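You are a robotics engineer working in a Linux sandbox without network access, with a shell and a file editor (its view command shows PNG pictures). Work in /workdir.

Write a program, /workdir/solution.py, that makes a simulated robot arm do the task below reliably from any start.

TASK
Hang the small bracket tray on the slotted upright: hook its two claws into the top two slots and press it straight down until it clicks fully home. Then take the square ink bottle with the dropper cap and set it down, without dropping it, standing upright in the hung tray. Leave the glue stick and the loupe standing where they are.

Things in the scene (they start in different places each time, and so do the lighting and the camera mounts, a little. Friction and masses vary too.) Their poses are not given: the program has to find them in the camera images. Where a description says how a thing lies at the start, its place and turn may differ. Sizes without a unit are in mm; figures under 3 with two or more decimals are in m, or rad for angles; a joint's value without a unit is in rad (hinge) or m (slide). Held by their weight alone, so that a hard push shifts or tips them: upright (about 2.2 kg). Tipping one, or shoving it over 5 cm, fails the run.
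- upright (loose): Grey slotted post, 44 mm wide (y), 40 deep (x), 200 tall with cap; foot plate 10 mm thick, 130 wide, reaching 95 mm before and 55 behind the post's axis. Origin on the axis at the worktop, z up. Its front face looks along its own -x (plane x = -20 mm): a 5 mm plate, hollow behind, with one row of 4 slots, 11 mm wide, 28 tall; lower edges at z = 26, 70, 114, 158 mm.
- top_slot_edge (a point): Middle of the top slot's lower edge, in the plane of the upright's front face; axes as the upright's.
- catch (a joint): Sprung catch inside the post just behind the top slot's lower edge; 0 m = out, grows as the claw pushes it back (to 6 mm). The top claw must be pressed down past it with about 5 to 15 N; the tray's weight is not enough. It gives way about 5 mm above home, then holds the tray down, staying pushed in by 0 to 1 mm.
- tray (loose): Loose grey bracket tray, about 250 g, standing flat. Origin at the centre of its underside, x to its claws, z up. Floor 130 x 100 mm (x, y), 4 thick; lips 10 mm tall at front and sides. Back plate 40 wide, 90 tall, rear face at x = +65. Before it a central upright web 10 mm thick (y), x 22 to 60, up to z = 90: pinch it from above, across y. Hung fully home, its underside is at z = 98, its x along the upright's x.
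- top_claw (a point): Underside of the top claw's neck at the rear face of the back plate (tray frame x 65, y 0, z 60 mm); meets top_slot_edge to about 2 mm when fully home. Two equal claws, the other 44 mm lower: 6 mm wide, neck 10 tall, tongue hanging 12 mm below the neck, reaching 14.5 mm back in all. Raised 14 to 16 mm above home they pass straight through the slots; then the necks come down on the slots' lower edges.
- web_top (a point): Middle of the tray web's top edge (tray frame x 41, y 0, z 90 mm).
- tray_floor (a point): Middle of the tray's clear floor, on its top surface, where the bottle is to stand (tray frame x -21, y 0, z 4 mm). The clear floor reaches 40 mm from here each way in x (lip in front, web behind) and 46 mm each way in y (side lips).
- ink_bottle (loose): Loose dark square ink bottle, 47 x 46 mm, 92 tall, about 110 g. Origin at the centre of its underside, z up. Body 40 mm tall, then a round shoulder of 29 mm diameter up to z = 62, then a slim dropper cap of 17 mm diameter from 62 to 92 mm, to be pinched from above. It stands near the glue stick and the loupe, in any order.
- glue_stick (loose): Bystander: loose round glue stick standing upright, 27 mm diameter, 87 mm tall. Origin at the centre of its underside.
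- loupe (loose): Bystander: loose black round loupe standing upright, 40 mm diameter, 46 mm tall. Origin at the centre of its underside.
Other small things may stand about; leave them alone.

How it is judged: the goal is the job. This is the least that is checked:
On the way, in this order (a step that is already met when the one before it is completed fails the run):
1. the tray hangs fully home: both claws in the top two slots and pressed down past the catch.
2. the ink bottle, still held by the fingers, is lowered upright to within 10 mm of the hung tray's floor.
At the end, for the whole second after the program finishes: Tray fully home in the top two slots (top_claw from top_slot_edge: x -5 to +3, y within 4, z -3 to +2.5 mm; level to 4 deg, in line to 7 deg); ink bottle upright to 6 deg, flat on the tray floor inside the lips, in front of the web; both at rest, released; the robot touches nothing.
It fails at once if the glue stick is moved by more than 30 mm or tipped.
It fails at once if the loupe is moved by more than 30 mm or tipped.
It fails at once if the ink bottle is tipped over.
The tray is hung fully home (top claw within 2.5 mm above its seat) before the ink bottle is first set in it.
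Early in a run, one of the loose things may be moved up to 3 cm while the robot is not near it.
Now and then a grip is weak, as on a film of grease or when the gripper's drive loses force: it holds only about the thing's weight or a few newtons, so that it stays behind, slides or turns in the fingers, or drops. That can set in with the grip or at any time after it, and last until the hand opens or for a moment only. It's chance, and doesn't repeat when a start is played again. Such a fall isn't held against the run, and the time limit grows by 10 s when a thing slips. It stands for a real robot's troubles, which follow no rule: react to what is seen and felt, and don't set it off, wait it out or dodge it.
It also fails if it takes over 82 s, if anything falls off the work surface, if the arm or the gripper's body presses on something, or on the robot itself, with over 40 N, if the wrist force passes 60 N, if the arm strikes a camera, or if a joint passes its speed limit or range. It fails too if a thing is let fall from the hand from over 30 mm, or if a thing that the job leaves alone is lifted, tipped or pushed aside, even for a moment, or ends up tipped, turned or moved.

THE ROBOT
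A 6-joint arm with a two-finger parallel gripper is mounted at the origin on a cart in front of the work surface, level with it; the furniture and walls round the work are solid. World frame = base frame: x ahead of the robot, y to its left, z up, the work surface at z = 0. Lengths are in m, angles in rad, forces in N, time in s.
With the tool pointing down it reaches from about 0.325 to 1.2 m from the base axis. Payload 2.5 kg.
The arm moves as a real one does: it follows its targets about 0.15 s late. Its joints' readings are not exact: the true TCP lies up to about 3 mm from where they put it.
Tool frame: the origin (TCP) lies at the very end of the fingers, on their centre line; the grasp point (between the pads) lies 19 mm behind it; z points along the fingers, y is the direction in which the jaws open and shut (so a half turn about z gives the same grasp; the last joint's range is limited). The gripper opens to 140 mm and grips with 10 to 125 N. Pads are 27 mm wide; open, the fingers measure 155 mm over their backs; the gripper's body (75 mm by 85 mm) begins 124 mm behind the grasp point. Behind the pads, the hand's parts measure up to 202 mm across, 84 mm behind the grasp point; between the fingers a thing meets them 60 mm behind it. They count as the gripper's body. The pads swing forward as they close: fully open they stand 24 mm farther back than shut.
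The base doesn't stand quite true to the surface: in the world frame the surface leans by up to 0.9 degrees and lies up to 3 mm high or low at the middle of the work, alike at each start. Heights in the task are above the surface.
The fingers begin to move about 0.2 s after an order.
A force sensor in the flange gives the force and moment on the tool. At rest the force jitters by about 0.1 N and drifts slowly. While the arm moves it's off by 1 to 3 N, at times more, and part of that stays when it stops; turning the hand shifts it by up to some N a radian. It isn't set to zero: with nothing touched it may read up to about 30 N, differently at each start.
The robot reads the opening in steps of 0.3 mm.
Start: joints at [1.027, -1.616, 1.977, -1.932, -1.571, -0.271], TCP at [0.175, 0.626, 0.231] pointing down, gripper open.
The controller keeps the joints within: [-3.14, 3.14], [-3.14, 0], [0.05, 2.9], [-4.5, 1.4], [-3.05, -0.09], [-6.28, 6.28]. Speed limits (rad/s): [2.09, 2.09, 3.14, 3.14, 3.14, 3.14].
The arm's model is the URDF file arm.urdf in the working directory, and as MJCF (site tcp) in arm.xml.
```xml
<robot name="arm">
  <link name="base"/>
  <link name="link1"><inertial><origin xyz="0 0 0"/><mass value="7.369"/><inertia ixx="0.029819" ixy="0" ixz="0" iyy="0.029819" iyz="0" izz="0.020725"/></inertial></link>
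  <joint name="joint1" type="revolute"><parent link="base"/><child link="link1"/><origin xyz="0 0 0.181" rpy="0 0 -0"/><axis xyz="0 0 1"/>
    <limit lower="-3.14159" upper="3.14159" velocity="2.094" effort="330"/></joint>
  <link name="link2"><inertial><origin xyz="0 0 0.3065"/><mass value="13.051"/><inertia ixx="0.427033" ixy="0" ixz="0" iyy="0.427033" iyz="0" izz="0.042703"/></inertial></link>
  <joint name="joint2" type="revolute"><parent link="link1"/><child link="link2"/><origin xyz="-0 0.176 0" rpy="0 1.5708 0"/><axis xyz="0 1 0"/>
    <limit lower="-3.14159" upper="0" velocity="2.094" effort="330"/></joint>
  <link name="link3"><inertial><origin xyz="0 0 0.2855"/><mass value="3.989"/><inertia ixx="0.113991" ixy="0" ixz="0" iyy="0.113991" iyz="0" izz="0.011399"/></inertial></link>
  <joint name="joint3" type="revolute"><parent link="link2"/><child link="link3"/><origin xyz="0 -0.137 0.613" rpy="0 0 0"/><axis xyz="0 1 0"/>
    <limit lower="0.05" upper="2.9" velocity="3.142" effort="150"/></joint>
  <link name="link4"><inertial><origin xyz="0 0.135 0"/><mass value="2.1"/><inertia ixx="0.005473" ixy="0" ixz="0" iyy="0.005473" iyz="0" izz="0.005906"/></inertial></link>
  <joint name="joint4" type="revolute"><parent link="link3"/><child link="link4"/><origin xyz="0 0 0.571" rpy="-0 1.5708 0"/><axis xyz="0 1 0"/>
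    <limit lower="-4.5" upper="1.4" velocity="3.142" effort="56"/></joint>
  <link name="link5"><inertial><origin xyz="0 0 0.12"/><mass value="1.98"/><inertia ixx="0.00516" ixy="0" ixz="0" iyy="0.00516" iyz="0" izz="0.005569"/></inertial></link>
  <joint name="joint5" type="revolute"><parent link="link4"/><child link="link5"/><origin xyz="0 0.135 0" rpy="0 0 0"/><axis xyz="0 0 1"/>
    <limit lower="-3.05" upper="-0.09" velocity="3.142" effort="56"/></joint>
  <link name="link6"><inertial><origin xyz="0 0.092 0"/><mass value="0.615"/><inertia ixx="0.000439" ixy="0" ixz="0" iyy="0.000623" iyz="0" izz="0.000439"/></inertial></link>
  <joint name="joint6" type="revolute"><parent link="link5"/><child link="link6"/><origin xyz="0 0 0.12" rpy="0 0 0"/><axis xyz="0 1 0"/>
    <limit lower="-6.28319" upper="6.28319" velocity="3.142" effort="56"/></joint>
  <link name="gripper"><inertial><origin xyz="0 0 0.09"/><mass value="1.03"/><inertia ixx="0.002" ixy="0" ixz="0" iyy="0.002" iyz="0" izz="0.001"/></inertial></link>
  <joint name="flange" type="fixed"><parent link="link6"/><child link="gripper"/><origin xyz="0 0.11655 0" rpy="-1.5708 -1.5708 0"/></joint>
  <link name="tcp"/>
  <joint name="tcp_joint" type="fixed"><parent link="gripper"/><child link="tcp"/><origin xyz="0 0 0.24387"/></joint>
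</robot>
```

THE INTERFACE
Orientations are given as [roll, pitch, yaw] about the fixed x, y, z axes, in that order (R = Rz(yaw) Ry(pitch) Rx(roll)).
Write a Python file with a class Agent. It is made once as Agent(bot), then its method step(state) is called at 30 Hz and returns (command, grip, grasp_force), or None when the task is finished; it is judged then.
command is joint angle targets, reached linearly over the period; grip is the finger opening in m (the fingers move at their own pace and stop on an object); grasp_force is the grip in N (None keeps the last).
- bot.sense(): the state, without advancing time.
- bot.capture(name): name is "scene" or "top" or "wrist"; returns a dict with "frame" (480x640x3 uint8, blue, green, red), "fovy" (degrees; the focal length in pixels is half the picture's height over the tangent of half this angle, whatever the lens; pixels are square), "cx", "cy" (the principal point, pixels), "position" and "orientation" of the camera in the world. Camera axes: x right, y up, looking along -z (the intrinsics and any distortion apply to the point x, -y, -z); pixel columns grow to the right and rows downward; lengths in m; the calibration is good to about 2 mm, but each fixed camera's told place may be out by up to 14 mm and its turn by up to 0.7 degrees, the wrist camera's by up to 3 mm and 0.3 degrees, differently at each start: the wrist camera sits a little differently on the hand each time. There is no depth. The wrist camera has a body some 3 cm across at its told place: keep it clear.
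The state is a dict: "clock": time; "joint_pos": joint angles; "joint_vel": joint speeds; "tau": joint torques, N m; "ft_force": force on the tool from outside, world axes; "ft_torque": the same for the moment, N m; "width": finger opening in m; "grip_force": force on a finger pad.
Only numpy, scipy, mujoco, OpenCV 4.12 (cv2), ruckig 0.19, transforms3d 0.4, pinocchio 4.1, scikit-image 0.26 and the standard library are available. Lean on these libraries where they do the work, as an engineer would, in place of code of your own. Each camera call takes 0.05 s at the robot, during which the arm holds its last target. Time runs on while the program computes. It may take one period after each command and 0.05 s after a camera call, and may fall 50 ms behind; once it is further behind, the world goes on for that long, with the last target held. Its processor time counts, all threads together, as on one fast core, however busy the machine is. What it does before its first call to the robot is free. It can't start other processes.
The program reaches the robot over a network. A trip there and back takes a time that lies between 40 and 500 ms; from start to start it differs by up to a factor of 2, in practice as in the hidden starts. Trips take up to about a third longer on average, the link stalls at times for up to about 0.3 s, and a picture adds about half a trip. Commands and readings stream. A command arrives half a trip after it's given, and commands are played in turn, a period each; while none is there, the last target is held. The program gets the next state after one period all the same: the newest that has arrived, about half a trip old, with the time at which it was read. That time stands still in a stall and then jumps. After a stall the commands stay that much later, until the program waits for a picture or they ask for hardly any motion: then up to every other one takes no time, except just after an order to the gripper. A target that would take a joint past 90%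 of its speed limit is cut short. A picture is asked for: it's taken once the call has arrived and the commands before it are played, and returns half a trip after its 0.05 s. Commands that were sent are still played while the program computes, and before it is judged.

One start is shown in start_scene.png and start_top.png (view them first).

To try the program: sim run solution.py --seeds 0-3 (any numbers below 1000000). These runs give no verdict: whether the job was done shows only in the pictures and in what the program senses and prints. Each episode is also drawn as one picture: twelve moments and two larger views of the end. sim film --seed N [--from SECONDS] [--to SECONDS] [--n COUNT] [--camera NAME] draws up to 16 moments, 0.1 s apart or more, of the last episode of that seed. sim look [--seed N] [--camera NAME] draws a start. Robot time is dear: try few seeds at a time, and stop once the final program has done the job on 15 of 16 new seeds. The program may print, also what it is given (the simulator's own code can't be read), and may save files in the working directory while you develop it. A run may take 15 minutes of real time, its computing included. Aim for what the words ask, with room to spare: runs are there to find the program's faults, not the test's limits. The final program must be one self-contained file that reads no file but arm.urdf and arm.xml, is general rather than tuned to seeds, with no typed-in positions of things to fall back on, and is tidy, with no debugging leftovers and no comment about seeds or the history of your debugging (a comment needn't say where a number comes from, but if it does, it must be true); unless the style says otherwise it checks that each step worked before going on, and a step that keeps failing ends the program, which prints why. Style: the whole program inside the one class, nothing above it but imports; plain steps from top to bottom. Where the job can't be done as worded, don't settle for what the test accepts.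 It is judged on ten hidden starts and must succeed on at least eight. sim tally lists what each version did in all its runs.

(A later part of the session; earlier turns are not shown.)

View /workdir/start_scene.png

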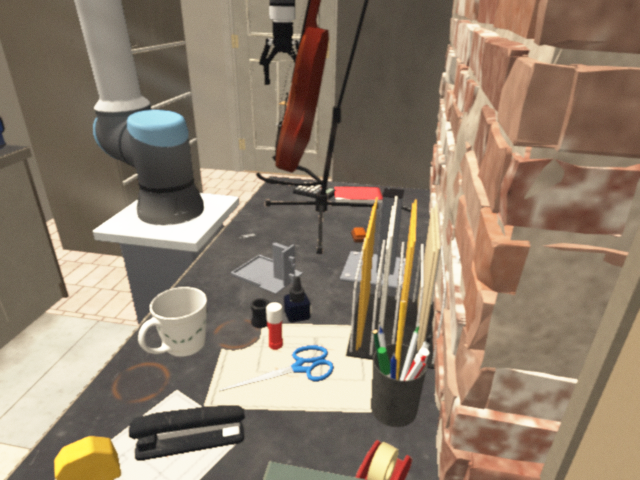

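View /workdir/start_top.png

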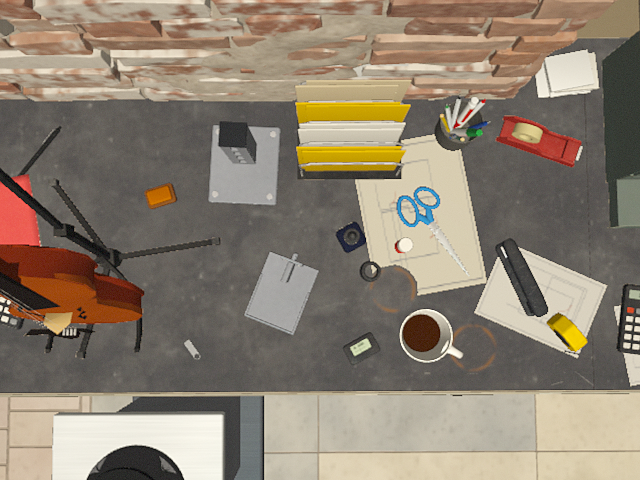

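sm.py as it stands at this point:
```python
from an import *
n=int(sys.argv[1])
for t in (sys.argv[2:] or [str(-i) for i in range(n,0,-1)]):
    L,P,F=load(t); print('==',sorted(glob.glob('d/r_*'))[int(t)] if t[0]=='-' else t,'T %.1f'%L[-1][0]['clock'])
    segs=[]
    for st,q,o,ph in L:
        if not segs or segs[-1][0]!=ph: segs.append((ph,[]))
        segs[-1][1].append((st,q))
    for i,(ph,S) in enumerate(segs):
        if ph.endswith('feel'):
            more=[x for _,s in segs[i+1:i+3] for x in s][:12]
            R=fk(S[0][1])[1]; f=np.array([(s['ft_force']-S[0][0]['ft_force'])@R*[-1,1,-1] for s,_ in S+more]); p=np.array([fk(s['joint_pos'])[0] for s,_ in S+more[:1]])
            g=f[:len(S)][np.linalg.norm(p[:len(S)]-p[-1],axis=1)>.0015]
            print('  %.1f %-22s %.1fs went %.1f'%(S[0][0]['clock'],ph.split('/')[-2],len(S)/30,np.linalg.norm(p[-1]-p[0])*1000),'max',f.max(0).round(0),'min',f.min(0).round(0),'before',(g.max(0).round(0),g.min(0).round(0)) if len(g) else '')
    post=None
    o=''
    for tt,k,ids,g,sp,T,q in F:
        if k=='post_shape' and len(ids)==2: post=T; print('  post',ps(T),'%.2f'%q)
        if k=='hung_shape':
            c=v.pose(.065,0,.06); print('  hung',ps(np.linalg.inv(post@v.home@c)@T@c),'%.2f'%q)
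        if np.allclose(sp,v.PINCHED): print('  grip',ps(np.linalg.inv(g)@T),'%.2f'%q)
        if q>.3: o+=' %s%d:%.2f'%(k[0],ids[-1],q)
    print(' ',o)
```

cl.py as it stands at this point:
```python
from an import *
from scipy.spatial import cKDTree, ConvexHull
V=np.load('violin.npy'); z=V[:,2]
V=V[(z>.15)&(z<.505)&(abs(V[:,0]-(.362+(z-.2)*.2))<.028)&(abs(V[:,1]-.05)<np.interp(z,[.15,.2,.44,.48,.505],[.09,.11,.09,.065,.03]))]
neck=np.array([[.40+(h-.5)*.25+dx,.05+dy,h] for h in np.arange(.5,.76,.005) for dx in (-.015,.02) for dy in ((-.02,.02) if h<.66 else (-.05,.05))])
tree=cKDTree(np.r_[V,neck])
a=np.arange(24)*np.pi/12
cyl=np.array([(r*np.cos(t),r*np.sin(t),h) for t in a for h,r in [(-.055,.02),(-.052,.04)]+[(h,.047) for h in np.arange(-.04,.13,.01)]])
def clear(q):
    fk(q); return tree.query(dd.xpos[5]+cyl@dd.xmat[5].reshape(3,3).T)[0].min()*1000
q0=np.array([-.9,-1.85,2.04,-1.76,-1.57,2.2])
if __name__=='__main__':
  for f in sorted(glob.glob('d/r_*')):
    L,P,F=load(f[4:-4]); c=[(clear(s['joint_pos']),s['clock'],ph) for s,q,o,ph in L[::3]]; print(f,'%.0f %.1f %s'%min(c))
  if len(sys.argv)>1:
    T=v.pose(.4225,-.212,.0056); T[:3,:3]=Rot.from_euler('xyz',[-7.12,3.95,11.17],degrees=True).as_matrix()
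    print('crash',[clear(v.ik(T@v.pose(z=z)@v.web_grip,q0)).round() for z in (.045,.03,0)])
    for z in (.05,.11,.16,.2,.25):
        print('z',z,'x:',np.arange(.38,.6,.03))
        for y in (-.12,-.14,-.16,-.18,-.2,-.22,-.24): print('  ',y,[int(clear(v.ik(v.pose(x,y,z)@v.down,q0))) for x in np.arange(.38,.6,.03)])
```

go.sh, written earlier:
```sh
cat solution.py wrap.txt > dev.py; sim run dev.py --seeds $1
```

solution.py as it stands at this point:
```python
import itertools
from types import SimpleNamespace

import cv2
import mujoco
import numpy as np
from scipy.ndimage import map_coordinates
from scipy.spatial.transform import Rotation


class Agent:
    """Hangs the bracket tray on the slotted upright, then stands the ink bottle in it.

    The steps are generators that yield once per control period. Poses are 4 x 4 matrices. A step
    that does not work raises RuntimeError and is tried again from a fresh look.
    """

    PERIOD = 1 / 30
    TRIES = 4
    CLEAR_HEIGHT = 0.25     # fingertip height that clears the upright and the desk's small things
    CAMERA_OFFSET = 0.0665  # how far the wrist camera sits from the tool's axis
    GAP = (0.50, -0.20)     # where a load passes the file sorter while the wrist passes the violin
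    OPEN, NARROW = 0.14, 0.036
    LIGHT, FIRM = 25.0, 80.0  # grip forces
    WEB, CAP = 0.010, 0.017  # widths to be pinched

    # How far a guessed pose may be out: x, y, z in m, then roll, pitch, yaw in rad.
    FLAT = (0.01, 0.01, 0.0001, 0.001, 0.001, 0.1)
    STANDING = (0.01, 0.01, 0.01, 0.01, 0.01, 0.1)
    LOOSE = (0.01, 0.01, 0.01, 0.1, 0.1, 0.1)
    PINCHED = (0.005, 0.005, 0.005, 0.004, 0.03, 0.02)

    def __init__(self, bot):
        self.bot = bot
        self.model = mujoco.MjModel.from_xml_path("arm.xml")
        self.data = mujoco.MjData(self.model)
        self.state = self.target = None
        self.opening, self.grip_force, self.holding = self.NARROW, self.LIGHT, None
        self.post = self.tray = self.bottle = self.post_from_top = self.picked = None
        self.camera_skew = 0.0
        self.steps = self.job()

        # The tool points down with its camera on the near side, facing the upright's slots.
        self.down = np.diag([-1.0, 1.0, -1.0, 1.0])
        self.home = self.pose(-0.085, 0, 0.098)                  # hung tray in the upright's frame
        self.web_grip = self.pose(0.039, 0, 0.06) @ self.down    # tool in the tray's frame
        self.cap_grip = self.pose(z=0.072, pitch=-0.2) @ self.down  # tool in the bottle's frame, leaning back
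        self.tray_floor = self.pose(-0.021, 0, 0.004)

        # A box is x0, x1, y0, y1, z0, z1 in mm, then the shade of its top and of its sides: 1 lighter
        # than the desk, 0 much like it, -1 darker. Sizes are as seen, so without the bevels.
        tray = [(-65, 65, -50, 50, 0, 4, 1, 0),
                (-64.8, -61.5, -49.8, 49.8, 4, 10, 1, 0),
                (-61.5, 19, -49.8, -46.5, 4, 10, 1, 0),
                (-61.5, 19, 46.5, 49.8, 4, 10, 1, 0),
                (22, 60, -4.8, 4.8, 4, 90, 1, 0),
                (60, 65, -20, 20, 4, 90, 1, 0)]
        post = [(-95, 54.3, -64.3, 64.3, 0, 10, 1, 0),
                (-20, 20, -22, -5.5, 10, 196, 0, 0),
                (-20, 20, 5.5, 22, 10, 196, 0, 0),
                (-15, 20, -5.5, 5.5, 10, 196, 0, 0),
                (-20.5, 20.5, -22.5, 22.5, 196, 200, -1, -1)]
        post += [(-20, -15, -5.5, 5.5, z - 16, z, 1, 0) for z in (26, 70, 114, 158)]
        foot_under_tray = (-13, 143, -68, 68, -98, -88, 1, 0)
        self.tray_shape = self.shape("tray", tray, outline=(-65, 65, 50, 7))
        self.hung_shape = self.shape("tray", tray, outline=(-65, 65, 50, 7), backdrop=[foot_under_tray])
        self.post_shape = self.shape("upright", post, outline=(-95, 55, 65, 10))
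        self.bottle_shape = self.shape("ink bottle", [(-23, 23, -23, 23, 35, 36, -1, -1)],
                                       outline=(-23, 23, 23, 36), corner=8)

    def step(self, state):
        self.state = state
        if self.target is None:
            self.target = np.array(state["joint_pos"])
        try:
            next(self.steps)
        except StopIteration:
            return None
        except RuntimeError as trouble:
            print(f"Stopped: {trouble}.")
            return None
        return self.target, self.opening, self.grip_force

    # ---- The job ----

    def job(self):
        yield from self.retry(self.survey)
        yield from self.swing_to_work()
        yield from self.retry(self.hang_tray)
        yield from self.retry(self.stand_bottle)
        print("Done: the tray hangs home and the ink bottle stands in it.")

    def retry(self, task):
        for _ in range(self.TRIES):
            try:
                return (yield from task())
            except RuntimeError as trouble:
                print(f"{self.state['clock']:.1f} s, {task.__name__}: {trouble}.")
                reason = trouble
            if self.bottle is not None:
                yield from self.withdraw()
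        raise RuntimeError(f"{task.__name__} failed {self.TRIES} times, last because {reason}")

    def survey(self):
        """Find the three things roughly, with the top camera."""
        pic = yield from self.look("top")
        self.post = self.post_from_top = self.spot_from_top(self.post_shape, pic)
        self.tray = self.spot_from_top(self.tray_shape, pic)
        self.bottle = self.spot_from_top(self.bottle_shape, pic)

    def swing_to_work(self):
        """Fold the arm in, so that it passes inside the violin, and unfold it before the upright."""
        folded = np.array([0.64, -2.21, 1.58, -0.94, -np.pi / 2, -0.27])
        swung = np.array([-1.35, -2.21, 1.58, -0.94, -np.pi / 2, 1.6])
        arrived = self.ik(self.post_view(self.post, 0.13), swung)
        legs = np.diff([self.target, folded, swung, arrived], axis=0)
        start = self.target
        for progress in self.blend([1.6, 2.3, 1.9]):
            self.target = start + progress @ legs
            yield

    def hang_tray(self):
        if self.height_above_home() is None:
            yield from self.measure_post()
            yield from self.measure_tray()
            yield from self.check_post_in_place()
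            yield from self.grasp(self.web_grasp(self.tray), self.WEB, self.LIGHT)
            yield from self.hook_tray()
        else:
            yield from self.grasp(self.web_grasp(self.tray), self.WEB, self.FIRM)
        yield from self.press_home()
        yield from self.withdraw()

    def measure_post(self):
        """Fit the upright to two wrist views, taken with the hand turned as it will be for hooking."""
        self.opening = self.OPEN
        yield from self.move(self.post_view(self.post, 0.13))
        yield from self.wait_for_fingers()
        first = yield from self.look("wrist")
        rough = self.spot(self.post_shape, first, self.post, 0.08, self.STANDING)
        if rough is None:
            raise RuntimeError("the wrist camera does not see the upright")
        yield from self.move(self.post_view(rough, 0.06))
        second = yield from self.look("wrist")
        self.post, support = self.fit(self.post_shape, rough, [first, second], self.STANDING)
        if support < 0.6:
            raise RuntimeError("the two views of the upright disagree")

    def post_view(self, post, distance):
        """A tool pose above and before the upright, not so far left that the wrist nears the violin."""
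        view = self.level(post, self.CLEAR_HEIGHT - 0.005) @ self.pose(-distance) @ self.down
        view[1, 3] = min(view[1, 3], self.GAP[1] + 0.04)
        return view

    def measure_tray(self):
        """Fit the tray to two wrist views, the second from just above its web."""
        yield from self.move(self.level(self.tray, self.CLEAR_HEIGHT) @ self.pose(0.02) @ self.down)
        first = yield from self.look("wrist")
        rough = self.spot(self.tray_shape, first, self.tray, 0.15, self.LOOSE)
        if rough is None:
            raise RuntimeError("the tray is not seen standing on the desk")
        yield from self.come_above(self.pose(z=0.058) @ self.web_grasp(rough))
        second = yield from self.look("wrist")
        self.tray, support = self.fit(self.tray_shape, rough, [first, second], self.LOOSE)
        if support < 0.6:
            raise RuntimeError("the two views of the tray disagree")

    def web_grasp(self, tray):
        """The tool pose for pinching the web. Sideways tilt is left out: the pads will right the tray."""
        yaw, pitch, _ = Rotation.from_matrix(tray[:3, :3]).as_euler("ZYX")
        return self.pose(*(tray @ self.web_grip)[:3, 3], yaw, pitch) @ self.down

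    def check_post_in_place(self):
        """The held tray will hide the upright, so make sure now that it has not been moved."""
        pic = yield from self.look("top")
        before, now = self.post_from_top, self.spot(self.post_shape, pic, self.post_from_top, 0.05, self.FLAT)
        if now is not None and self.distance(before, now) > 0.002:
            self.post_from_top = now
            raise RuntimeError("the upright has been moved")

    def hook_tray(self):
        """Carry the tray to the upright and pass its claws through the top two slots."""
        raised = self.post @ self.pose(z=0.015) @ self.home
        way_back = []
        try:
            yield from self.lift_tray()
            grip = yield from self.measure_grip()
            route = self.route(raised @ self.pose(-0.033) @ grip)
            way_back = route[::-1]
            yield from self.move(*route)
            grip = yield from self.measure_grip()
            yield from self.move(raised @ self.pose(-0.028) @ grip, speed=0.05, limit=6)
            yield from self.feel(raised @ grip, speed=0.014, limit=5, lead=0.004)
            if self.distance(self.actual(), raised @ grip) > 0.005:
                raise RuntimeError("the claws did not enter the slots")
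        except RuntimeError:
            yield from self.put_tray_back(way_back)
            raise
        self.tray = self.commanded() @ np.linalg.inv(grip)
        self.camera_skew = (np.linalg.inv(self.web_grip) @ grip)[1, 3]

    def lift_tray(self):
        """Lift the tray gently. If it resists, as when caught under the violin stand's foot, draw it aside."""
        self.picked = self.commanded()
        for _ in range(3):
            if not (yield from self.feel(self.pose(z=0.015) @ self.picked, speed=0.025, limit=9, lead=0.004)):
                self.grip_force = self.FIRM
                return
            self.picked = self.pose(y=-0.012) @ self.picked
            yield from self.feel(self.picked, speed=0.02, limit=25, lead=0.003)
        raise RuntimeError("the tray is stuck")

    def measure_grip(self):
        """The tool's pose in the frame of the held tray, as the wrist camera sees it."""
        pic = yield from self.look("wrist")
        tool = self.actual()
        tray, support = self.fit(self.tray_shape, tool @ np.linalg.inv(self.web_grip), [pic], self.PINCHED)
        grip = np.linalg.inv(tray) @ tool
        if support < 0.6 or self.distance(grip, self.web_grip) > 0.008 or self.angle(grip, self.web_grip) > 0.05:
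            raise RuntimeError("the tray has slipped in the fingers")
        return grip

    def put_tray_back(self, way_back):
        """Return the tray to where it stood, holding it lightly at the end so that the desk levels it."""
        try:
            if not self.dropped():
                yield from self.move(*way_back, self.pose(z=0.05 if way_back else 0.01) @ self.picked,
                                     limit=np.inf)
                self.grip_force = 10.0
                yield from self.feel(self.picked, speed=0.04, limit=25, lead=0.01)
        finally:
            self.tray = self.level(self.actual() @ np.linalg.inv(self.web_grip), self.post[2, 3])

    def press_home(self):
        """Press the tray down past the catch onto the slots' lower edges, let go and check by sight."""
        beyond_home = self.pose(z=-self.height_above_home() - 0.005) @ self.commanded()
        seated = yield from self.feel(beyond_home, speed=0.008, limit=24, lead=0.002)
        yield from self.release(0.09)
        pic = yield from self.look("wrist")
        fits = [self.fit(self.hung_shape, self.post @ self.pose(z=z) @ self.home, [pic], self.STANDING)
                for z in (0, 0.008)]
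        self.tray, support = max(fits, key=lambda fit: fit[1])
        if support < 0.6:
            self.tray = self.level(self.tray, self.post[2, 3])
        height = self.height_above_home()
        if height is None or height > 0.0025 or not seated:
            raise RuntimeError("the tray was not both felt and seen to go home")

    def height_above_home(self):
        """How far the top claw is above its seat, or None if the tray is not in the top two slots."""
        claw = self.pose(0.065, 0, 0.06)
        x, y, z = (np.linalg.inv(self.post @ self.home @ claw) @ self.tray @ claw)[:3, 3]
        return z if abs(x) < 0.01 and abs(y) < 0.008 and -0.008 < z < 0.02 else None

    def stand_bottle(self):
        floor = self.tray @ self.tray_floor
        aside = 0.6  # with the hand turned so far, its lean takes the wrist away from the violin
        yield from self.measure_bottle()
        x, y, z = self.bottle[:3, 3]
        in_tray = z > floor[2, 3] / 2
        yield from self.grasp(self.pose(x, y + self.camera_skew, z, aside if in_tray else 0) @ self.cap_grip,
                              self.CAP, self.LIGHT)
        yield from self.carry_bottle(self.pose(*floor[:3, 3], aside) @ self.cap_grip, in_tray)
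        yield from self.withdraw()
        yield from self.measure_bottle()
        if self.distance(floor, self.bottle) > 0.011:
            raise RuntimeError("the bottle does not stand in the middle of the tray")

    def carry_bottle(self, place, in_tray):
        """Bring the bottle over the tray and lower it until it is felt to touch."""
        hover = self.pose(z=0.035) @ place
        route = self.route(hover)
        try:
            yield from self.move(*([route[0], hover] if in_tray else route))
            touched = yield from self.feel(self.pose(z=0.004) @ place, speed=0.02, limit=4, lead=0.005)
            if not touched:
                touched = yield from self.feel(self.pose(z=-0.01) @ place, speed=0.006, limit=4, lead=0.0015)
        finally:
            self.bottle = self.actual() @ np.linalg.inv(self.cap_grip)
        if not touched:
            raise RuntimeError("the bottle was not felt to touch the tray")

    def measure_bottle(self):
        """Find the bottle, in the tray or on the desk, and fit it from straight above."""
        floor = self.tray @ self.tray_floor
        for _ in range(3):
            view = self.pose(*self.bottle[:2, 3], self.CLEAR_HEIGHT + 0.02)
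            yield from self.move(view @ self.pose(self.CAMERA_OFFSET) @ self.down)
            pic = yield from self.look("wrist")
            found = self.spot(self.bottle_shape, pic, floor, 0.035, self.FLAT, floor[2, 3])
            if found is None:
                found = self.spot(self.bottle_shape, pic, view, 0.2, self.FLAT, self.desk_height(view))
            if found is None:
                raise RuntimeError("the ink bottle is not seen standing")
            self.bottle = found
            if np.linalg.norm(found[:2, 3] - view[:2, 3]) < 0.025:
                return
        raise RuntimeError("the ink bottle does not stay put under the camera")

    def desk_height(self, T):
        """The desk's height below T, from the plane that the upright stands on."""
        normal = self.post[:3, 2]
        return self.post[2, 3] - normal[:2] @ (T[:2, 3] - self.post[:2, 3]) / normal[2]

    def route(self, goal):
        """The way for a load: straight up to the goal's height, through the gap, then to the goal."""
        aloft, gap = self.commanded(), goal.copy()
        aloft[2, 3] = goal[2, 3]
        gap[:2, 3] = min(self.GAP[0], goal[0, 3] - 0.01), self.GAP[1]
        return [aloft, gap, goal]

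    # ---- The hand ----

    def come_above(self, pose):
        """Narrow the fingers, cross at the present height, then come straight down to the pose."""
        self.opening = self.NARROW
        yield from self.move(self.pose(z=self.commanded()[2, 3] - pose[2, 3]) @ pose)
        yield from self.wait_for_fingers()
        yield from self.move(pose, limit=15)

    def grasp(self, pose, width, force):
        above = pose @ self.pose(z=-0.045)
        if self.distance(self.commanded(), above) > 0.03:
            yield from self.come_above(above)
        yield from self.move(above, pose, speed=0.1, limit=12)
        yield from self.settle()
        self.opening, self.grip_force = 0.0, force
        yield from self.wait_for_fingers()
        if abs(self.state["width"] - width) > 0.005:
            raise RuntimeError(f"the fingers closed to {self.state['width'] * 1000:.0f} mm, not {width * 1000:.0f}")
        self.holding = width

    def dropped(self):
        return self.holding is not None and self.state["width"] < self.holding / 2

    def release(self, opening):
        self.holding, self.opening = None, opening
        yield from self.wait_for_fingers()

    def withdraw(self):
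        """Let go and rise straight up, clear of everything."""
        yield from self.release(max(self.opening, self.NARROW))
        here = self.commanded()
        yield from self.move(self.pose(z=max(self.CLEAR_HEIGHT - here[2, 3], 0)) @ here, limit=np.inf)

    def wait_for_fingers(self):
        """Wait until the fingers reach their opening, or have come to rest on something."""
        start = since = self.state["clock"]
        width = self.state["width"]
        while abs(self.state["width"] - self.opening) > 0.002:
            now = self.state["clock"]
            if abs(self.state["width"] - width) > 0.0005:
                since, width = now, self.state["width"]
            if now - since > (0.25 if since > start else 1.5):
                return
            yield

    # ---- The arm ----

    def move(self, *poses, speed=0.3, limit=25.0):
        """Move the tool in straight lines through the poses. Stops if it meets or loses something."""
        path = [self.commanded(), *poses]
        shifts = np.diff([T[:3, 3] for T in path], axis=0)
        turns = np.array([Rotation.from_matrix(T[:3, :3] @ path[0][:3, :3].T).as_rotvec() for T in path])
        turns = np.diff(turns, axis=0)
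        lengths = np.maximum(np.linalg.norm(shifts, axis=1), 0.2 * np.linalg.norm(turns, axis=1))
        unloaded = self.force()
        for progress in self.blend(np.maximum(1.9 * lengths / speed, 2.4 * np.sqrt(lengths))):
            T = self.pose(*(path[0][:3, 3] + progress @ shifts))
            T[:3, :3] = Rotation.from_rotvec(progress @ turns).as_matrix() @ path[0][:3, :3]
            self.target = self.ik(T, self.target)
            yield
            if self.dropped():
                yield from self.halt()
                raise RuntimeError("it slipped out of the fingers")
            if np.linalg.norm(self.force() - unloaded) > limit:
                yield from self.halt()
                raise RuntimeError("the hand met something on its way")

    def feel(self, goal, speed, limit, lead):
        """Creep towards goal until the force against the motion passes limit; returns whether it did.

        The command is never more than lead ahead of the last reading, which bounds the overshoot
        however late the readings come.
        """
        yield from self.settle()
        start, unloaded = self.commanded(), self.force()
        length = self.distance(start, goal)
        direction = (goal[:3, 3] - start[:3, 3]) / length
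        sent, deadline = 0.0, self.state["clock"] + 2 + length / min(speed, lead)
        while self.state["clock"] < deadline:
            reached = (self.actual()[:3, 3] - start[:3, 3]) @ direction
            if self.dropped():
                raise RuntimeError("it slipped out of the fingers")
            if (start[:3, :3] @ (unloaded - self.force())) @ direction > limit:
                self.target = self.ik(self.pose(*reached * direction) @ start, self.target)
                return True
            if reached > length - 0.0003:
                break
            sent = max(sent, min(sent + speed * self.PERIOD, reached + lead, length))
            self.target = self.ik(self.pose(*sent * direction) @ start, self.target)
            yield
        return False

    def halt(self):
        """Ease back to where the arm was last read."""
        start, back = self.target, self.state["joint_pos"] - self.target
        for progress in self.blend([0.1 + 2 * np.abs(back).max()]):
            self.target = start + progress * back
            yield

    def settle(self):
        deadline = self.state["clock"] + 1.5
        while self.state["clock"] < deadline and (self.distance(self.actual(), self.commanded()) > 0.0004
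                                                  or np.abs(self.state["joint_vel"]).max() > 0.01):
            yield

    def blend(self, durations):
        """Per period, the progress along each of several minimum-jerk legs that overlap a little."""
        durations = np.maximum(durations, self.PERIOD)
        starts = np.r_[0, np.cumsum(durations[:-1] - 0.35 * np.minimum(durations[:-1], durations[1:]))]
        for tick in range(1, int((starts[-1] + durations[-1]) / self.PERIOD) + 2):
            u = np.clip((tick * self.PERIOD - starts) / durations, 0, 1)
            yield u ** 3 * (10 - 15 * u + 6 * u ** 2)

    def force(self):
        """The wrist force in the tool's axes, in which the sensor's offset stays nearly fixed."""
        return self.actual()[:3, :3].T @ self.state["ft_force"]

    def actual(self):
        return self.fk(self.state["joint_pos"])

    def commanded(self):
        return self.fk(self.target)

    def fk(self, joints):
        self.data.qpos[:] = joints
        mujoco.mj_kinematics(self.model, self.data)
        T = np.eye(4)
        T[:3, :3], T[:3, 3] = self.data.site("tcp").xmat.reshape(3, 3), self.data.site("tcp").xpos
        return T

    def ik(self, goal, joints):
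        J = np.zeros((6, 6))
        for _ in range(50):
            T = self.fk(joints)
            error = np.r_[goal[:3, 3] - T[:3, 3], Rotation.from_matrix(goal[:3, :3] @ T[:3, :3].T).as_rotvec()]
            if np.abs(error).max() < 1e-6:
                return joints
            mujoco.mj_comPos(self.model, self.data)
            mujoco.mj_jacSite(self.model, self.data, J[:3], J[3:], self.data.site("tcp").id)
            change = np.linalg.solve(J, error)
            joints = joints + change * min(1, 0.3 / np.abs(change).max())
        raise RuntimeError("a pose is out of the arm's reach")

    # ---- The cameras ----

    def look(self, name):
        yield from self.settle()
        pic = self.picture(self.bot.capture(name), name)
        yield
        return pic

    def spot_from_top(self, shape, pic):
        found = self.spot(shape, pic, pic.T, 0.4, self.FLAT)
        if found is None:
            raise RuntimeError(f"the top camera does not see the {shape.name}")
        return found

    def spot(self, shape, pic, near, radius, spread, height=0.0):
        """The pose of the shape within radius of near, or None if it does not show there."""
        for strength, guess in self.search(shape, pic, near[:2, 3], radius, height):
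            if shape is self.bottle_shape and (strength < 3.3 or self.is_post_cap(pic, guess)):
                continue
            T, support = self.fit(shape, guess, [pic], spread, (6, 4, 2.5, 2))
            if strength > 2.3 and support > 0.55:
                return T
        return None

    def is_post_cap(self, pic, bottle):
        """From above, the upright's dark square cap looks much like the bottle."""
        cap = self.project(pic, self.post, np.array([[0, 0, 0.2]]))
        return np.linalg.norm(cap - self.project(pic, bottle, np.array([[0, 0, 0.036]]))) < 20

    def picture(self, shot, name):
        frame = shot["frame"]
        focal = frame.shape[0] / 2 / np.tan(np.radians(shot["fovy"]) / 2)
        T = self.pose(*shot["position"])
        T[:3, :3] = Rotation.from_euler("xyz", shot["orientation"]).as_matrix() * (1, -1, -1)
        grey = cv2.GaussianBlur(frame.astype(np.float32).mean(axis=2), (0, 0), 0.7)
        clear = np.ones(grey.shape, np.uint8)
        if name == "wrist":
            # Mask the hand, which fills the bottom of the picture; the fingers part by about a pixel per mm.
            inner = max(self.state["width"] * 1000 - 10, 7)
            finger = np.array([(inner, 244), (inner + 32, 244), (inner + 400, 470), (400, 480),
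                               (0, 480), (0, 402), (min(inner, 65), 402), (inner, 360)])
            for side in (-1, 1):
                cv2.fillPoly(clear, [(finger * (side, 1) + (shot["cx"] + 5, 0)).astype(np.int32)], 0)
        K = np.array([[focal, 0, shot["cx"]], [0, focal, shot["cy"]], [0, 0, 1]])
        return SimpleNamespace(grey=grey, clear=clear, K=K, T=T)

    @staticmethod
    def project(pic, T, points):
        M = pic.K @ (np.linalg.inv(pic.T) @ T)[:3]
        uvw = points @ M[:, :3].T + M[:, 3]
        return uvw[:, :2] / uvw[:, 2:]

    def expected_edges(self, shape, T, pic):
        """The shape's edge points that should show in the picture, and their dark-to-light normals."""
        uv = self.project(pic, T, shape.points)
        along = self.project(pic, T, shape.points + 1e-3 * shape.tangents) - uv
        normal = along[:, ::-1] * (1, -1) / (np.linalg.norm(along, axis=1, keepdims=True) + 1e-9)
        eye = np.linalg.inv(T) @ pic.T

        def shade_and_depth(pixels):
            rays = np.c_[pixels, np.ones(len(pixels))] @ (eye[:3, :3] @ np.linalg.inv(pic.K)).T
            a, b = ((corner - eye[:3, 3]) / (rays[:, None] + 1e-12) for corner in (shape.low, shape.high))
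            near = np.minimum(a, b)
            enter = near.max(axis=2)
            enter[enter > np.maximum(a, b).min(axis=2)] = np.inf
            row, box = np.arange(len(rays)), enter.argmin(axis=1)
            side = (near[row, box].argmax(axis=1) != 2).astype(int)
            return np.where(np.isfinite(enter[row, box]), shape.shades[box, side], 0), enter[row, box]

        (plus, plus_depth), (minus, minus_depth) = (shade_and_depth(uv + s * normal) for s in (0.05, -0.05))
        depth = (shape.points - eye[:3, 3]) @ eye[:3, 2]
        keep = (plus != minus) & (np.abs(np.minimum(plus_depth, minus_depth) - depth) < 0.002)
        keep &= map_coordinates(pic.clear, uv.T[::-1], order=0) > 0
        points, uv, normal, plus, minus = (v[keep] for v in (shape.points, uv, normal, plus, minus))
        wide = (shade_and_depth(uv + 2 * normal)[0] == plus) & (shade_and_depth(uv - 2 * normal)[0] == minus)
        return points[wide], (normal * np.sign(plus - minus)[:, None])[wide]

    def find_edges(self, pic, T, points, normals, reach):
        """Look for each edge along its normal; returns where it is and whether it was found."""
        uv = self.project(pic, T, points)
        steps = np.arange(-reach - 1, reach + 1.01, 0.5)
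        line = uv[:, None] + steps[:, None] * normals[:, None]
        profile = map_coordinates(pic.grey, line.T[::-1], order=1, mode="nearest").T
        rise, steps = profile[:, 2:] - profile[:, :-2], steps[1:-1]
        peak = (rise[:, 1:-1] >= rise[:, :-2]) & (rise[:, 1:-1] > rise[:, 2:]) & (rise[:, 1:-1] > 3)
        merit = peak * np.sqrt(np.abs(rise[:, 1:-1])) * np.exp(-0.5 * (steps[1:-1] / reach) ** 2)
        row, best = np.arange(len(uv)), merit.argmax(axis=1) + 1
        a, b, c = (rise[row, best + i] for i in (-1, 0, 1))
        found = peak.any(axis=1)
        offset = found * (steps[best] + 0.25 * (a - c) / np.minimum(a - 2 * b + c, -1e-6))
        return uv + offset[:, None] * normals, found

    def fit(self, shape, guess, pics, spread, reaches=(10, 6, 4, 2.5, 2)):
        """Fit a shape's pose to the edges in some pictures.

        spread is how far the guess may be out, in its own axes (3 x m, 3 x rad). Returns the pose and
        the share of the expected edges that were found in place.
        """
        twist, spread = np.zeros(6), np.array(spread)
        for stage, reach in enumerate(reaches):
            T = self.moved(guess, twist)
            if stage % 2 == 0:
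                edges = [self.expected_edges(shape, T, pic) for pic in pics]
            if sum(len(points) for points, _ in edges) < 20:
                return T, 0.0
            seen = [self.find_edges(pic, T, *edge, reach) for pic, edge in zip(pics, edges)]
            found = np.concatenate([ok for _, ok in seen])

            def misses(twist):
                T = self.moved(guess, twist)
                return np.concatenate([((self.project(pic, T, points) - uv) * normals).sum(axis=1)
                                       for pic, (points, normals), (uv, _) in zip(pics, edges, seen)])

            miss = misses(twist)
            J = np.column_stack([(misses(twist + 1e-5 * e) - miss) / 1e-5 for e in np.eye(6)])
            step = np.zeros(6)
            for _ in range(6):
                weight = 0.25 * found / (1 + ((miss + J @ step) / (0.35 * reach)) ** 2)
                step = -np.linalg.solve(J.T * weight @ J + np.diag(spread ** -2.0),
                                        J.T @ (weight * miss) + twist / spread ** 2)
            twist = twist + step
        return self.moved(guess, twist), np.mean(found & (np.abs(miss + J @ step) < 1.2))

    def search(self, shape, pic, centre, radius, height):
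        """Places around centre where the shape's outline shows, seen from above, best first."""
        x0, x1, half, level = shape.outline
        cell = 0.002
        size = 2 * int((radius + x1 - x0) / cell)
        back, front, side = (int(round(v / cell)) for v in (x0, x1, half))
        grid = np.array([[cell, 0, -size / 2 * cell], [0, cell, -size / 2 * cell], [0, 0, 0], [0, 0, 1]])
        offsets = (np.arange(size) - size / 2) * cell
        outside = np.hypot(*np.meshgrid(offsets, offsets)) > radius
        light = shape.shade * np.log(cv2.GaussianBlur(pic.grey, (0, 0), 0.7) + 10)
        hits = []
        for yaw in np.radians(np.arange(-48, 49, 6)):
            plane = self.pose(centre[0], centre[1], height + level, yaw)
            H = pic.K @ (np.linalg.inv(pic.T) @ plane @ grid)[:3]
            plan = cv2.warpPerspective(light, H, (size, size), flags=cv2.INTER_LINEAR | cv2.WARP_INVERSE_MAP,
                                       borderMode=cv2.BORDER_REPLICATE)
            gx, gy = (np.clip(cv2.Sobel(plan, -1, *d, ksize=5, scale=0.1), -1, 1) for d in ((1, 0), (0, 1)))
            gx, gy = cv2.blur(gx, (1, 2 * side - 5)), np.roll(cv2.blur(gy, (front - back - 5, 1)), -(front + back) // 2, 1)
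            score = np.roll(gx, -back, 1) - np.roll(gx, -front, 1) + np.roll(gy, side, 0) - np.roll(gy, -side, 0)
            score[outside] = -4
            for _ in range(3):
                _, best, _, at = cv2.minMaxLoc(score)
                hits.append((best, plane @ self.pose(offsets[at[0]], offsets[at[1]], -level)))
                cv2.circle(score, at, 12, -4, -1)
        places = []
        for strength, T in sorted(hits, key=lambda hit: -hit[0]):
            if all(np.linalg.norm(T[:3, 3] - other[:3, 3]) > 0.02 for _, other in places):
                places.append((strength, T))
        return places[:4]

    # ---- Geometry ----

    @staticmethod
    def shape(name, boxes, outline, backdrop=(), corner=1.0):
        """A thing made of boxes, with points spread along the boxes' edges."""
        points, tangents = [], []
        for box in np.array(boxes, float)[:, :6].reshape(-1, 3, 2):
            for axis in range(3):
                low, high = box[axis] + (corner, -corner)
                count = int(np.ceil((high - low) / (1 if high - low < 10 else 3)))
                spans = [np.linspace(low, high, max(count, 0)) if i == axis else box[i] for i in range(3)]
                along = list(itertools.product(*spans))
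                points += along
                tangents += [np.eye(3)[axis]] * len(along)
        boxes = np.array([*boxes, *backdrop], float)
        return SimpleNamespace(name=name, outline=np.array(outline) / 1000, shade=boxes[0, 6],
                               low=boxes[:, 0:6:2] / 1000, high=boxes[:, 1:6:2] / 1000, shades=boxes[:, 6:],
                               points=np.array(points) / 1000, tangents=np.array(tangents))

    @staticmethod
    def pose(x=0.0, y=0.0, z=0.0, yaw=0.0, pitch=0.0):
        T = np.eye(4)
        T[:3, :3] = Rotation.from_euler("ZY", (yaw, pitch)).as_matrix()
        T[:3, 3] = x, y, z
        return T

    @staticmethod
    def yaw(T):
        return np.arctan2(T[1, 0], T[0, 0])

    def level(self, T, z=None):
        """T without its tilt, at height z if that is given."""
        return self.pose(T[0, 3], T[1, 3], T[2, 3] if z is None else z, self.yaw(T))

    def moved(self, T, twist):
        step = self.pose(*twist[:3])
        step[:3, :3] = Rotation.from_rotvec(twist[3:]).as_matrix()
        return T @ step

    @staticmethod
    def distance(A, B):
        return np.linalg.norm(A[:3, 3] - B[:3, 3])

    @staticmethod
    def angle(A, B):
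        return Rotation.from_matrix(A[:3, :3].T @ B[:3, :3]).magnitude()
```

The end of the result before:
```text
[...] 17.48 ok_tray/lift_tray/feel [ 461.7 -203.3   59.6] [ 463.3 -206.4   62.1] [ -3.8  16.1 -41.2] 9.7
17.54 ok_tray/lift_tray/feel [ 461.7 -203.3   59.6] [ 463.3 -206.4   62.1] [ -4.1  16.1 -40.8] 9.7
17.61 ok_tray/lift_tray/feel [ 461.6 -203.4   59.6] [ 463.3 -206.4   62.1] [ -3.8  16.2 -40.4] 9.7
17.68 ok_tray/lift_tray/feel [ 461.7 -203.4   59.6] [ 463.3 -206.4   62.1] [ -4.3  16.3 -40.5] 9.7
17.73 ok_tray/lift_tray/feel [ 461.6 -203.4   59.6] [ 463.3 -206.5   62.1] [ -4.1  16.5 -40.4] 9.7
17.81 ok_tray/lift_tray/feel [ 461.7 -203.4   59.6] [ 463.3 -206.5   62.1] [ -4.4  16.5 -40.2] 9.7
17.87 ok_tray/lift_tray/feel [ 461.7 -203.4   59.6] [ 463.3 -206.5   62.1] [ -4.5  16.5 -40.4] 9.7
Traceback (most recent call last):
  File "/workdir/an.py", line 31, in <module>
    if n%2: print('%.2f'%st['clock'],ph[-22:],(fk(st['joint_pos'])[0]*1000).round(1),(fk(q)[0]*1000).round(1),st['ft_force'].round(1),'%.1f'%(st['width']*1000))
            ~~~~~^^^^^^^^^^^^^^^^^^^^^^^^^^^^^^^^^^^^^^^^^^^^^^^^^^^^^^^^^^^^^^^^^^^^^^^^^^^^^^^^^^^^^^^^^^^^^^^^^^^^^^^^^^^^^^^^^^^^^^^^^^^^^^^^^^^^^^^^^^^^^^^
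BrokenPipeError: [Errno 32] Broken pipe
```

```bash
cd /workdir; python3 - <<'E'
s=open('solution.py').read()
def R(a,b,n=1):
    global s
    assert s.count(a)>=1,a
    s=s.replace(a,b)
R('''            self.picked = self.pose(y=-0.012) @ self.picked
            yield from self.feel(self.picked, speed=0.02, limit=25, lead=0.003)
''','''            flat = self.level(self.tray, self.desk_height(self.tray)) @ self.web_grip
            self.picked = self.pose(y=-0.015, z=flat[2, 3] - self.picked[2, 3]) @ self.picked
            yield from self.feel(self.picked, speed=0.02, limit=30, lead=0.005)
''')
R('''        sent, deadline = 0.0, self.state["clock"] + 2 + length / min(speed, lead)
        while self.state["clock"] < deadline:
            reached = (self.actual()[:3, 3] - start[:3, 3]) @ direction
''','''        sent, furthest, advanced_at = 0.0, 0.0, self.state["clock"]
        while self.state["clock"] < advanced_at + 1.5:
            reached = (self.actual()[:3, 3] - start[:3, 3]) @ direction
            if reached > furthest + 0.0003:
                furthest, advanced_at = reached, self.state["clock"]
''')
R('''        however late the readings come.
''','''        however late the readings come. Gives up if the arm stops advancing.
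''')
open('solution.py','w').write(s)
E
sh go.sh 9; python3 sm.py 1;  sh go.sh 13-19; python3 sm.py 7 | grep -v -e grip -e post; python3 cl.py | tail -8
```

```text
seed 9: stopped at 14.82 s: the force at the wrist passed 60 N (14.82 s, 0.47 s of it while the program computed)
  peaks (forces smoothed over 0.04 s; joint_speed as a share of its limit): {'wrist_N': 60.43, 'joint_speed': 0.77}
seed 9 drawn, picture: /workdir/pics/film_22_9.png
1 run
== d/r_21532528.pkl T 70.9
  13.3 lift_tray              0.2s went 0.7 max [10.  6.  0.] min [ -0.  -1. -28.] before 
  13.9 lift_tray              6.0s went 7.7 max [11. 18.  0.] min [ -0.  -0. -21.] before (array([10., 15.,  0.]), array([ -0.,  -0., -17.]))
  21.4 lift_tray              0.4s went 0.7 max [ 4.  2. 23.] min [-10.  -4. -12.] before 
  23.3 lift_tray              6.8s went 1.2 max [ 1. 13.  4.] min [-0. -0. -1.] before 
  31.6 lift_tray              0.2s went 0.2 max [ 6.  3. 23.] min [ -9. -29. -15.] before 
  33.4 lift_tray              2.6s went 24.6 max [3. 9. 3.] min [-0.  0. -4.] before (array([3., 9., 3.]), array([-0.,  0., -3.]))
  36.6 put_tray_back          0.7s went 9.7 max [1. 1. 3.] min [-0. -0. -0.] before (array([0., 1., 1.]), array([-0., -0., -0.]))
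  47.4 lift_tray              1.3s went 14.5 max [1. 0. 0.] min [-1. -1. -7.] before (array([1., 0., 0.]), array([-1., -1., -6.]))
  51.6 hook_tray              2.2s went 26.9 max [1. 0. 2.] min [-7. -2. -1.] before (array([1., 0., 1.]), array([-0., -1., -1.]))
  54.2 press_home             2.2s went 14.1 max [ 1.  5. 31.] min [-13.  -1.  -1.] before (array([0., 1., 7.]), array([-5., -1., -1.]))
  65.1 carry_bottle           3.2s went 35.6 max [ 1.  2. 12.] min [-0. -1. -1.] before (array([1., 1., 1.]), array([-0., -1., -1.]))
  post [ 651.28 -173.09   -3.78   -0.46    0.14    6.23] 0.93
  post [ 651.3  -173.04   -3.94   -0.45    0.14    6.24] 0.94
  grip [ 0.26  1.16  0.98 -0.12 -0.11  0.08] 0.98
  grip [ 0.18  1.08  0.61  0.01 -0.04 -0.02] 0.98
  hung [-2.07 -0.21  0.31 -0.16 -1.29 -0.59] 0.95
  hung [-2.1  -0.23  0.37 -0.14 -1.31 -0.6 ] 0.95
   p0:0.94 t0:0.91 b0:1.00 p1:0.95 p2:0.93 t3:0.72 t4:0.99 p5:0.88 p6:0.95 p7:0.94 t8:1.00 t9:0.99 p10:0.86 t11:0.98 t12:0.98 h13:0.95 h13:0.95 b14:1.00 b15:1.00
seed 13: ran (43.08 s, 0.51 s of it while the program computed)
  peaks (forces smoothed over 0.04 s; joint_speed as a share of its limit): {'wrist_N': 30.52, 'joint_speed': 0.77}
  printed:
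    Done: the tray hangs home and the ink bottle stands in it.
    tag 21547994
seed 14: stopped at 30.92 s: the force at the wrist passed 60 N (30.92 s, 0.57 s of it while the program computed)
  peaks (forces smoothed over 0.04 s; joint_speed as a share of its limit): {'wrist_N': 60.19, 'joint_speed': 0.77}
  printed:
    16.6 s, hang_tray: it slipped out of the fingers.
seed 15: ran (43.25 s, 0.52 s of it while the program computed)
  peaks (forces smoothed over 0.04 s; joint_speed as a share of its limit): {'wrist_N': 30.97, 'joint_speed': 0.77}
  printed:
    Done: the tray hangs home and the ink bottle stands in it.
    tag 21547995
seed 16: ran (57.64 s, 0.56 s of it while the program computed)
  peaks (forces smoothed over 0.04 s; joint_speed as a share of its limit): {'wrist_N': 29.3, 'joint_speed': 0.77}
  printed:
    17.5 s, hang_tray: it slipped out of the fingers.
    Done: the tray hangs home and the ink bottle stands in it.
    tag 21547983
seed 17: ran (50.85 s, 0.88 s of it while the program computed)
  peaks (forces smoothed over 0.04 s; joint_speed as a share of its limit): {'wrist_N': 28.84, 'joint_speed': 0.77}
  printed:
    12.8 s, hang_tray: the upright has been moved.
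    Done: the tray hangs home and the ink bottle stands in it.
    tag 21554078
seed 18: ran (40.41 s, 0.43 s of it while the program computed)
  peaks (forces smoothed over 0.04 s; joint_speed as a share of its limit): {'wrist_N': 30.59, 'joint_speed': 0.77}
  printed:
    Done: the tray hangs home and the ink bottle stands in it.
    tag 21554634
seed 19: ran (52.12 s, 0.54 s of it while the program computed)
  peaks (forces smoothed over 0.04 s; joint_speed as a share of its limit): {'wrist_N': 29.53, 'joint_speed': 0.77}
  printed:
    11.7 s, hang_tray: the upright has been moved.
    Done: the tray hangs home and the ink bottle stands in it.
    tag 21554832
seed 13 drawn, picture: /workdir/pics/film_29_13.png
seed 14 drawn, picture: /workdir/pics/film_29_14.png
seed 15 drawn, picture: /workdir/pics/film_29_15.png
seed 16 drawn, picture: /workdir/pics/film_29_16.png
seed 17 drawn, picture: /workdir/pics/film_29_17.png
seed 18 drawn, picture: /workdir/pics/film_29_18.png
seed 19 drawn, picture: /workdir/pics/film_29_19.png
7 run
== d/r_21532528.pkl T 70.9
  13.3 lift_tray              0.2s went 0.7 max [10.  6.  0.] min [ -0.  -1. -28.] before 
  13.9 lift_tray              6.0s went 7.7 max [11. 18.  0.] min [ -0.  -0. -21.] before (array([10., 15.,  0.]), array([ -0.,  -0., -17.]))
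  21.4 lift_tray              0.4s went 0.7 max [ 4.  2. 23.] min [-10.  -4. -12.] before 
  23.3 lift_tray              6.8s went 1.2 max [ 1. 13.  4.] min [-0. -0. -1.] before 
  31.6 lift_tray              0.2s went 0.2 max [ 6.  3. 23.] min [ -9. -29. -15.] before 
  33.4 lift_tray              2.6s went 24.6 max [3. 9. 3.] min [-0.  0. -4.] before (array([3., 9., 3.]), array([-0.,  0., -3.]))
  36.6 put_tray_back          0.7s went 9.7 max [1. 1. 3.] min [-0. -0. -0.] before (array([0., 1., 1.]), array([-0., -0., -0.]))
  47.4 lift_tray              1.3s went 14.5 max [1. 0. 0.] min [-1. -1. -7.] before (array([1., 0., 0.]), array([-1., -1., -6.]))
  51.6 hook_tray              2.2s went 26.9 max [1. 0. 2.] min [-7. -2. -1.] before (array([1., 0., 1.]), array([-0., -1., -1.]))
  54.2 press_home             2.2s went 14.1 max [ 1.  5. 31.] min [-13.  -1.  -1.] before (array([0., 1., 7.]), array([-5., -1., -1.]))
  65.1 carry_bottle           3.2s went 35.6 max [ 1.  2. 12.] min [-0. -1. -1.] before (array([1., 1., 1.]), array([-0., -1., -1.]))
  hung [-2.07 -0.21  0.31 -0.16 -1.29 -0.59] 0.95
  hung [-2.1  -0.23  0.37 -0.14 -1.31 -0.6 ] 0.95
   p0:0.94 t0:0.91 b0:1.00 p1:0.95 p2:0.93 t3:0.72 t4:0.99 p5:0.88 p6:0.95 p7:0.94 t8:1.00 t9:0.99 p10:0.86 t11:0.98 t12:0.98 h13:0.95 h13:0.95 b14:1.00 b15:1.00
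== d/r_21547983.pkl T 56.2
  14.8 lift_tray              1.5s went 14.6 max [1. 1. 1.] min [-1. -1. -4.] before (array([0., 0., 1.]), array([-1., -1., -4.]))
  28.7 lift_tray              1.5s went 14.6 max [0. 1. 0.] min [-1. -0. -5.] before (array([0., 1., 0.]), array([-1., -0., -5.]))
  33.5 hook_tray              2.5s went 26.4 max [1. 1. 2.] min [-6. -0. -0.] before (array([1., 1., 1.]), array([-0., -0., -0.]))
  36.3 press_home             3.2s went 14.1 max [ 5.  4. 30.] min [-12.  -1.  -0.] before (array([5., 1., 6.]), array([-2., -1., -0.]))
  50.0 carry_bottle           2.2s went 30.6 max [1. 1. 1.] min [-1. -1. -0.] before (array([1., 1., 1.]), array([-1., -1., -0.]))
  52.3 carry_bottle           1.1s went 4.1 max [ 1.  4. 13.] min [-1.  0. -0.] before (array([0., 1., 1.]), array([-1.,  0., -0.]))
  hung [-1.12 -0.17 -0.55 -0.1  -1.19 -0.11] 0.93
  hung [-1.15 -0.17 -0.42 -0.1  -1.23 -0.11] 0.93
   p0:0.94 t0:0.99 b0:1.00 p1:0.95 p2:0.95 t3:1.00 t4:0.99 p5:0.94 t6:0.99 p7:0.96 p8:0.95 t9:1.00 t10:0.99 p11:0.94 t12:0.99 t13:0.99 h14:0.93 h14:0.93 b15:1.00 b16:1.00
== d/r_21547994.pkl T 41.7
  14.0 lift_tray              1.4s went 14.6 max [ 0.  1. -0.] min [-1. -1. -7.] before (array([ 0.,  1., -0.]), array([-1., -1., -6.]))
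  18.6 hook_tray              2.3s went 27.1 max [0. 1. 2.] min [-7. -1. -1.] before (array([0., 1., 1.]), array([-1., -1., -1.]))
  21.2 press_home             3.1s went 14.7 max [ 2.  3. 30.] min [-14.  -1.  -1.] before (array([2., 0., 7.]), array([-4., -1., -1.]))
  35.8 carry_bottle           2.0s went 30.6 max [1. 1. 1.] min [-1. -0. -1.] before (array([1., 1., 1.]), array([-1., -0., -0.]))
  37.9 carry_bottle           1.0s went 4.2 max [ 2.  3. 14.] min [-0. -1. -0.] before (array([1., 0., 1.]), array([-0., -1., -0.]))
  hung [-1.27 -0.21 -0.78 -0.14 -1.35 -0.21] 0.95
  hung [-1.29 -0.22 -0.68 -0.14 -1.37 -0.21] 0.94
   p0:0.97 t0:0.75 b0:1.00 p1:0.96 p2:0.95 t3:0.99 t4:0.99 p5:0.97 t6:0.96 t7:0.94 h8:0.95 h8:0.94 b9:1.00 b10:1.00 b11:1.00
== d/r_21547995.pkl T 41.8
  14.5 lift_tray              1.5s went 14.6 max [1. 1. 0.] min [-0. -1. -6.] before (array([1., 1., 0.]), array([-0., -1., -6.]))
  19.7 hook_tray              2.4s went 26.4 max [1. 1. 2.] min [-8. -1. -1.] before (array([1., 1., 1.]), array([-1., -1., -0.]))
  22.5 press_home             2.7s went 14.7 max [ 4.  3. 30.] min [-15.  -2.  -1.] before (array([3., 0., 5.]), array([-2., -1., -0.]))
  36.2 carry_bottle           2.2s went 30.7 max [1. 0. 1.] min [-0. -2. -0.] before (array([1., 0., 1.]), array([-0., -2., -0.]))
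  38.4 carry_bottle           0.7s went 2.3 max [ 1.  4. 12.] min [-1. -0. -0.] before (array([0., 1., 1.]), array([-1., -0., -0.]))
  hung [-1.4   0.16 -1.67 -0.18 -1.18 -0.04] 0.94
  hung [-1.43  0.16 -1.52 -0.18 -1.22 -0.04] 0.94
   p0:0.94 t0:1.00 b0:1.00 p1:0.96 p2:0.95 t3:1.00 t4:0.97 p5:0.93 t6:0.96 t7:0.92 h8:0.94 h8:0.94 b9:1.00 b10:1.00
== d/r_21554078.pkl T 49.5
  23.8 lift_tray              1.3s went 14.6 max [1. 0. 1.] min [-1. -1. -6.] before (array([1., 0., 1.]), array([-1., -1., -6.]))
  28.5 hook_tray              2.2s went 26.5 max [1. 0. 2.] min [-7. -1. -1.] before (array([0., 0., 1.]), array([-1., -1., -0.]))
  31.0 press_home             2.5s went 14.5 max [ 4.  3. 30.] min [-13.  -2.  -0.] before (array([3., 0., 7.]), array([-2., -1., -0.]))
  43.9 carry_bottle           2.0s went 30.7 max [1. 1. 0.] min [-1. -1. -1.] before (array([1., 1., 0.]), array([-1., -0., -1.]))
  45.9 carry_bottle           1.0s went 4.1 max [ 1.  2. 11.] min [-0. -0. -0.] before (array([1., 0., 1.]), array([-0., -0., -0.]))
  hung [-1.12 -0.25 -0.7  -0.07 -1.25 -0.2 ] 0.96
  hung [-1.13 -0.25 -0.54 -0.07 -1.28 -0.2 ] 0.96
   p0:0.97 t0:0.98 b0:1.00 p1:0.97 p2:0.96 t3:1.00 t4:0.99 p5:0.97 p6:0.95 p7:0.96 t8:1.00 t9:0.99 p10:0.97 t11:0.99 t12:0.99 h13:0.96 h13:0.96 b14:1.00 b15:1.00
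== d/r_21554634.pkl T 39.0
  13.7 lift_tray              1.4s went 14.5 max [1. 0. 0.] min [-1. -1. -8.] before (array([1., 0., 0.]), array([-1., -1., -7.]))
  18.0 hook_tray              2.2s went 26.5 max [0. 1. 2.] min [-7. -1. -1.] before (array([0., 1., 0.]), array([-1., -1., -1.]))
  20.5 press_home             2.5s went 14.7 max [ 3.  3. 31.] min [-14.  -2.  -1.] before (array([3., 0., 6.]), array([-2., -1., -1.]))
  33.4 carry_bottle           2.0s went 30.7 max [1. 0. 1.] min [-1. -1. -0.] before (array([1., 0., 1.]), array([-1., -1., -0.]))
  35.4 carry_bottle           1.0s went 4.1 max [ 1.  4. 12.] min [-0. -0. -0.] before (array([1., 1., 0.]), array([-0., -0., -0.]))
  hung [-1.29 -0.08 -0.71 -0.19 -1.16 -0.19] 0.90
  hung [-1.32 -0.09 -0.56 -0.19 -1.2  -0.19] 0.90
   p0:0.98 t0:1.00 b0:1.00 p1:0.96 p2:0.96 t3:1.00 t4:0.99 p5:0.84 t6:0.96 t7:0.97 h8:0.90 h8:0.90 b9:1.00 b10:1.00
== d/r_21554832.pkl T 50.7
  21.8 lift_tray              1.5s went 14.6 max [1. 1. 0.] min [-0. -1. -6.] before (array([1., 1., 0.]), array([-0., -1., -5.]))
  26.6 hook_tray              4.3s went 27.7 max [1. 1. 1.] min [-5. -1. -1.] before (array([1., 1., 1.]), array([-0., -1., -1.]))
  32.4 press_home             2.3s went 13.9 max [ 3.  2. 30.] min [-7. -1. -3.] before (array([2., 0., 5.]), array([-2., -1., -3.]))
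  44.7 carry_bottle           2.2s went 30.6 max [1. 1. 1.] min [-1. -1. -1.] before (array([1., 1., 1.]), array([-1., -1., -0.]))
  46.9 carry_bottle           1.0s went 4.0 max [ 0.  2. 11.] min [-1.  0. -0.] before (array([0., 1., 1.]), array([-1.,  0., -0.]))
  hung [ 0.19 -0.04 -0.73 -0.07 -1.13 -0.02] 0.90
  hung [ 0.16 -0.04 -0.55 -0.07 -1.17 -0.02] 0.92
   p0:0.97 t0:0.88 b0:0.97 p1:0.96 p2:0.96 t3:1.00 t4:0.98 p5:0.87 p6:0.95 p7:0.95 t8:1.00 t9:0.99 p10:0.86 t11:0.98 t12:0.98 h13:0.90 h13:0.92 b14:0.93 b15:1.00
d/r_21516098.pkl 40 54.8 stand_bottle/withdraw/release/wait_for_fingers
d/r_21532528.pkl 15 13.6 hang_tray/hook_tray/lift_tray/feel/settle
d/r_21547983.pkl 31 29.0 hang_tray/hook_tray/lift_tray/feel
d/r_21547994.pkl 38 18.1 hang_tray/hook_tray/move
d/r_21547995.pkl 37 19.2 hang_tray/hook_tray/move
d/r_21554078.pkl 51 27.3 hang_tray/hook_tray/move
d/r_21554634.pkl 32 17.5 hang_tray/hook_tray/move
d/r_21554832.pkl 23 34.8 hang_tray/press_home/release/wait_for_fingers
```

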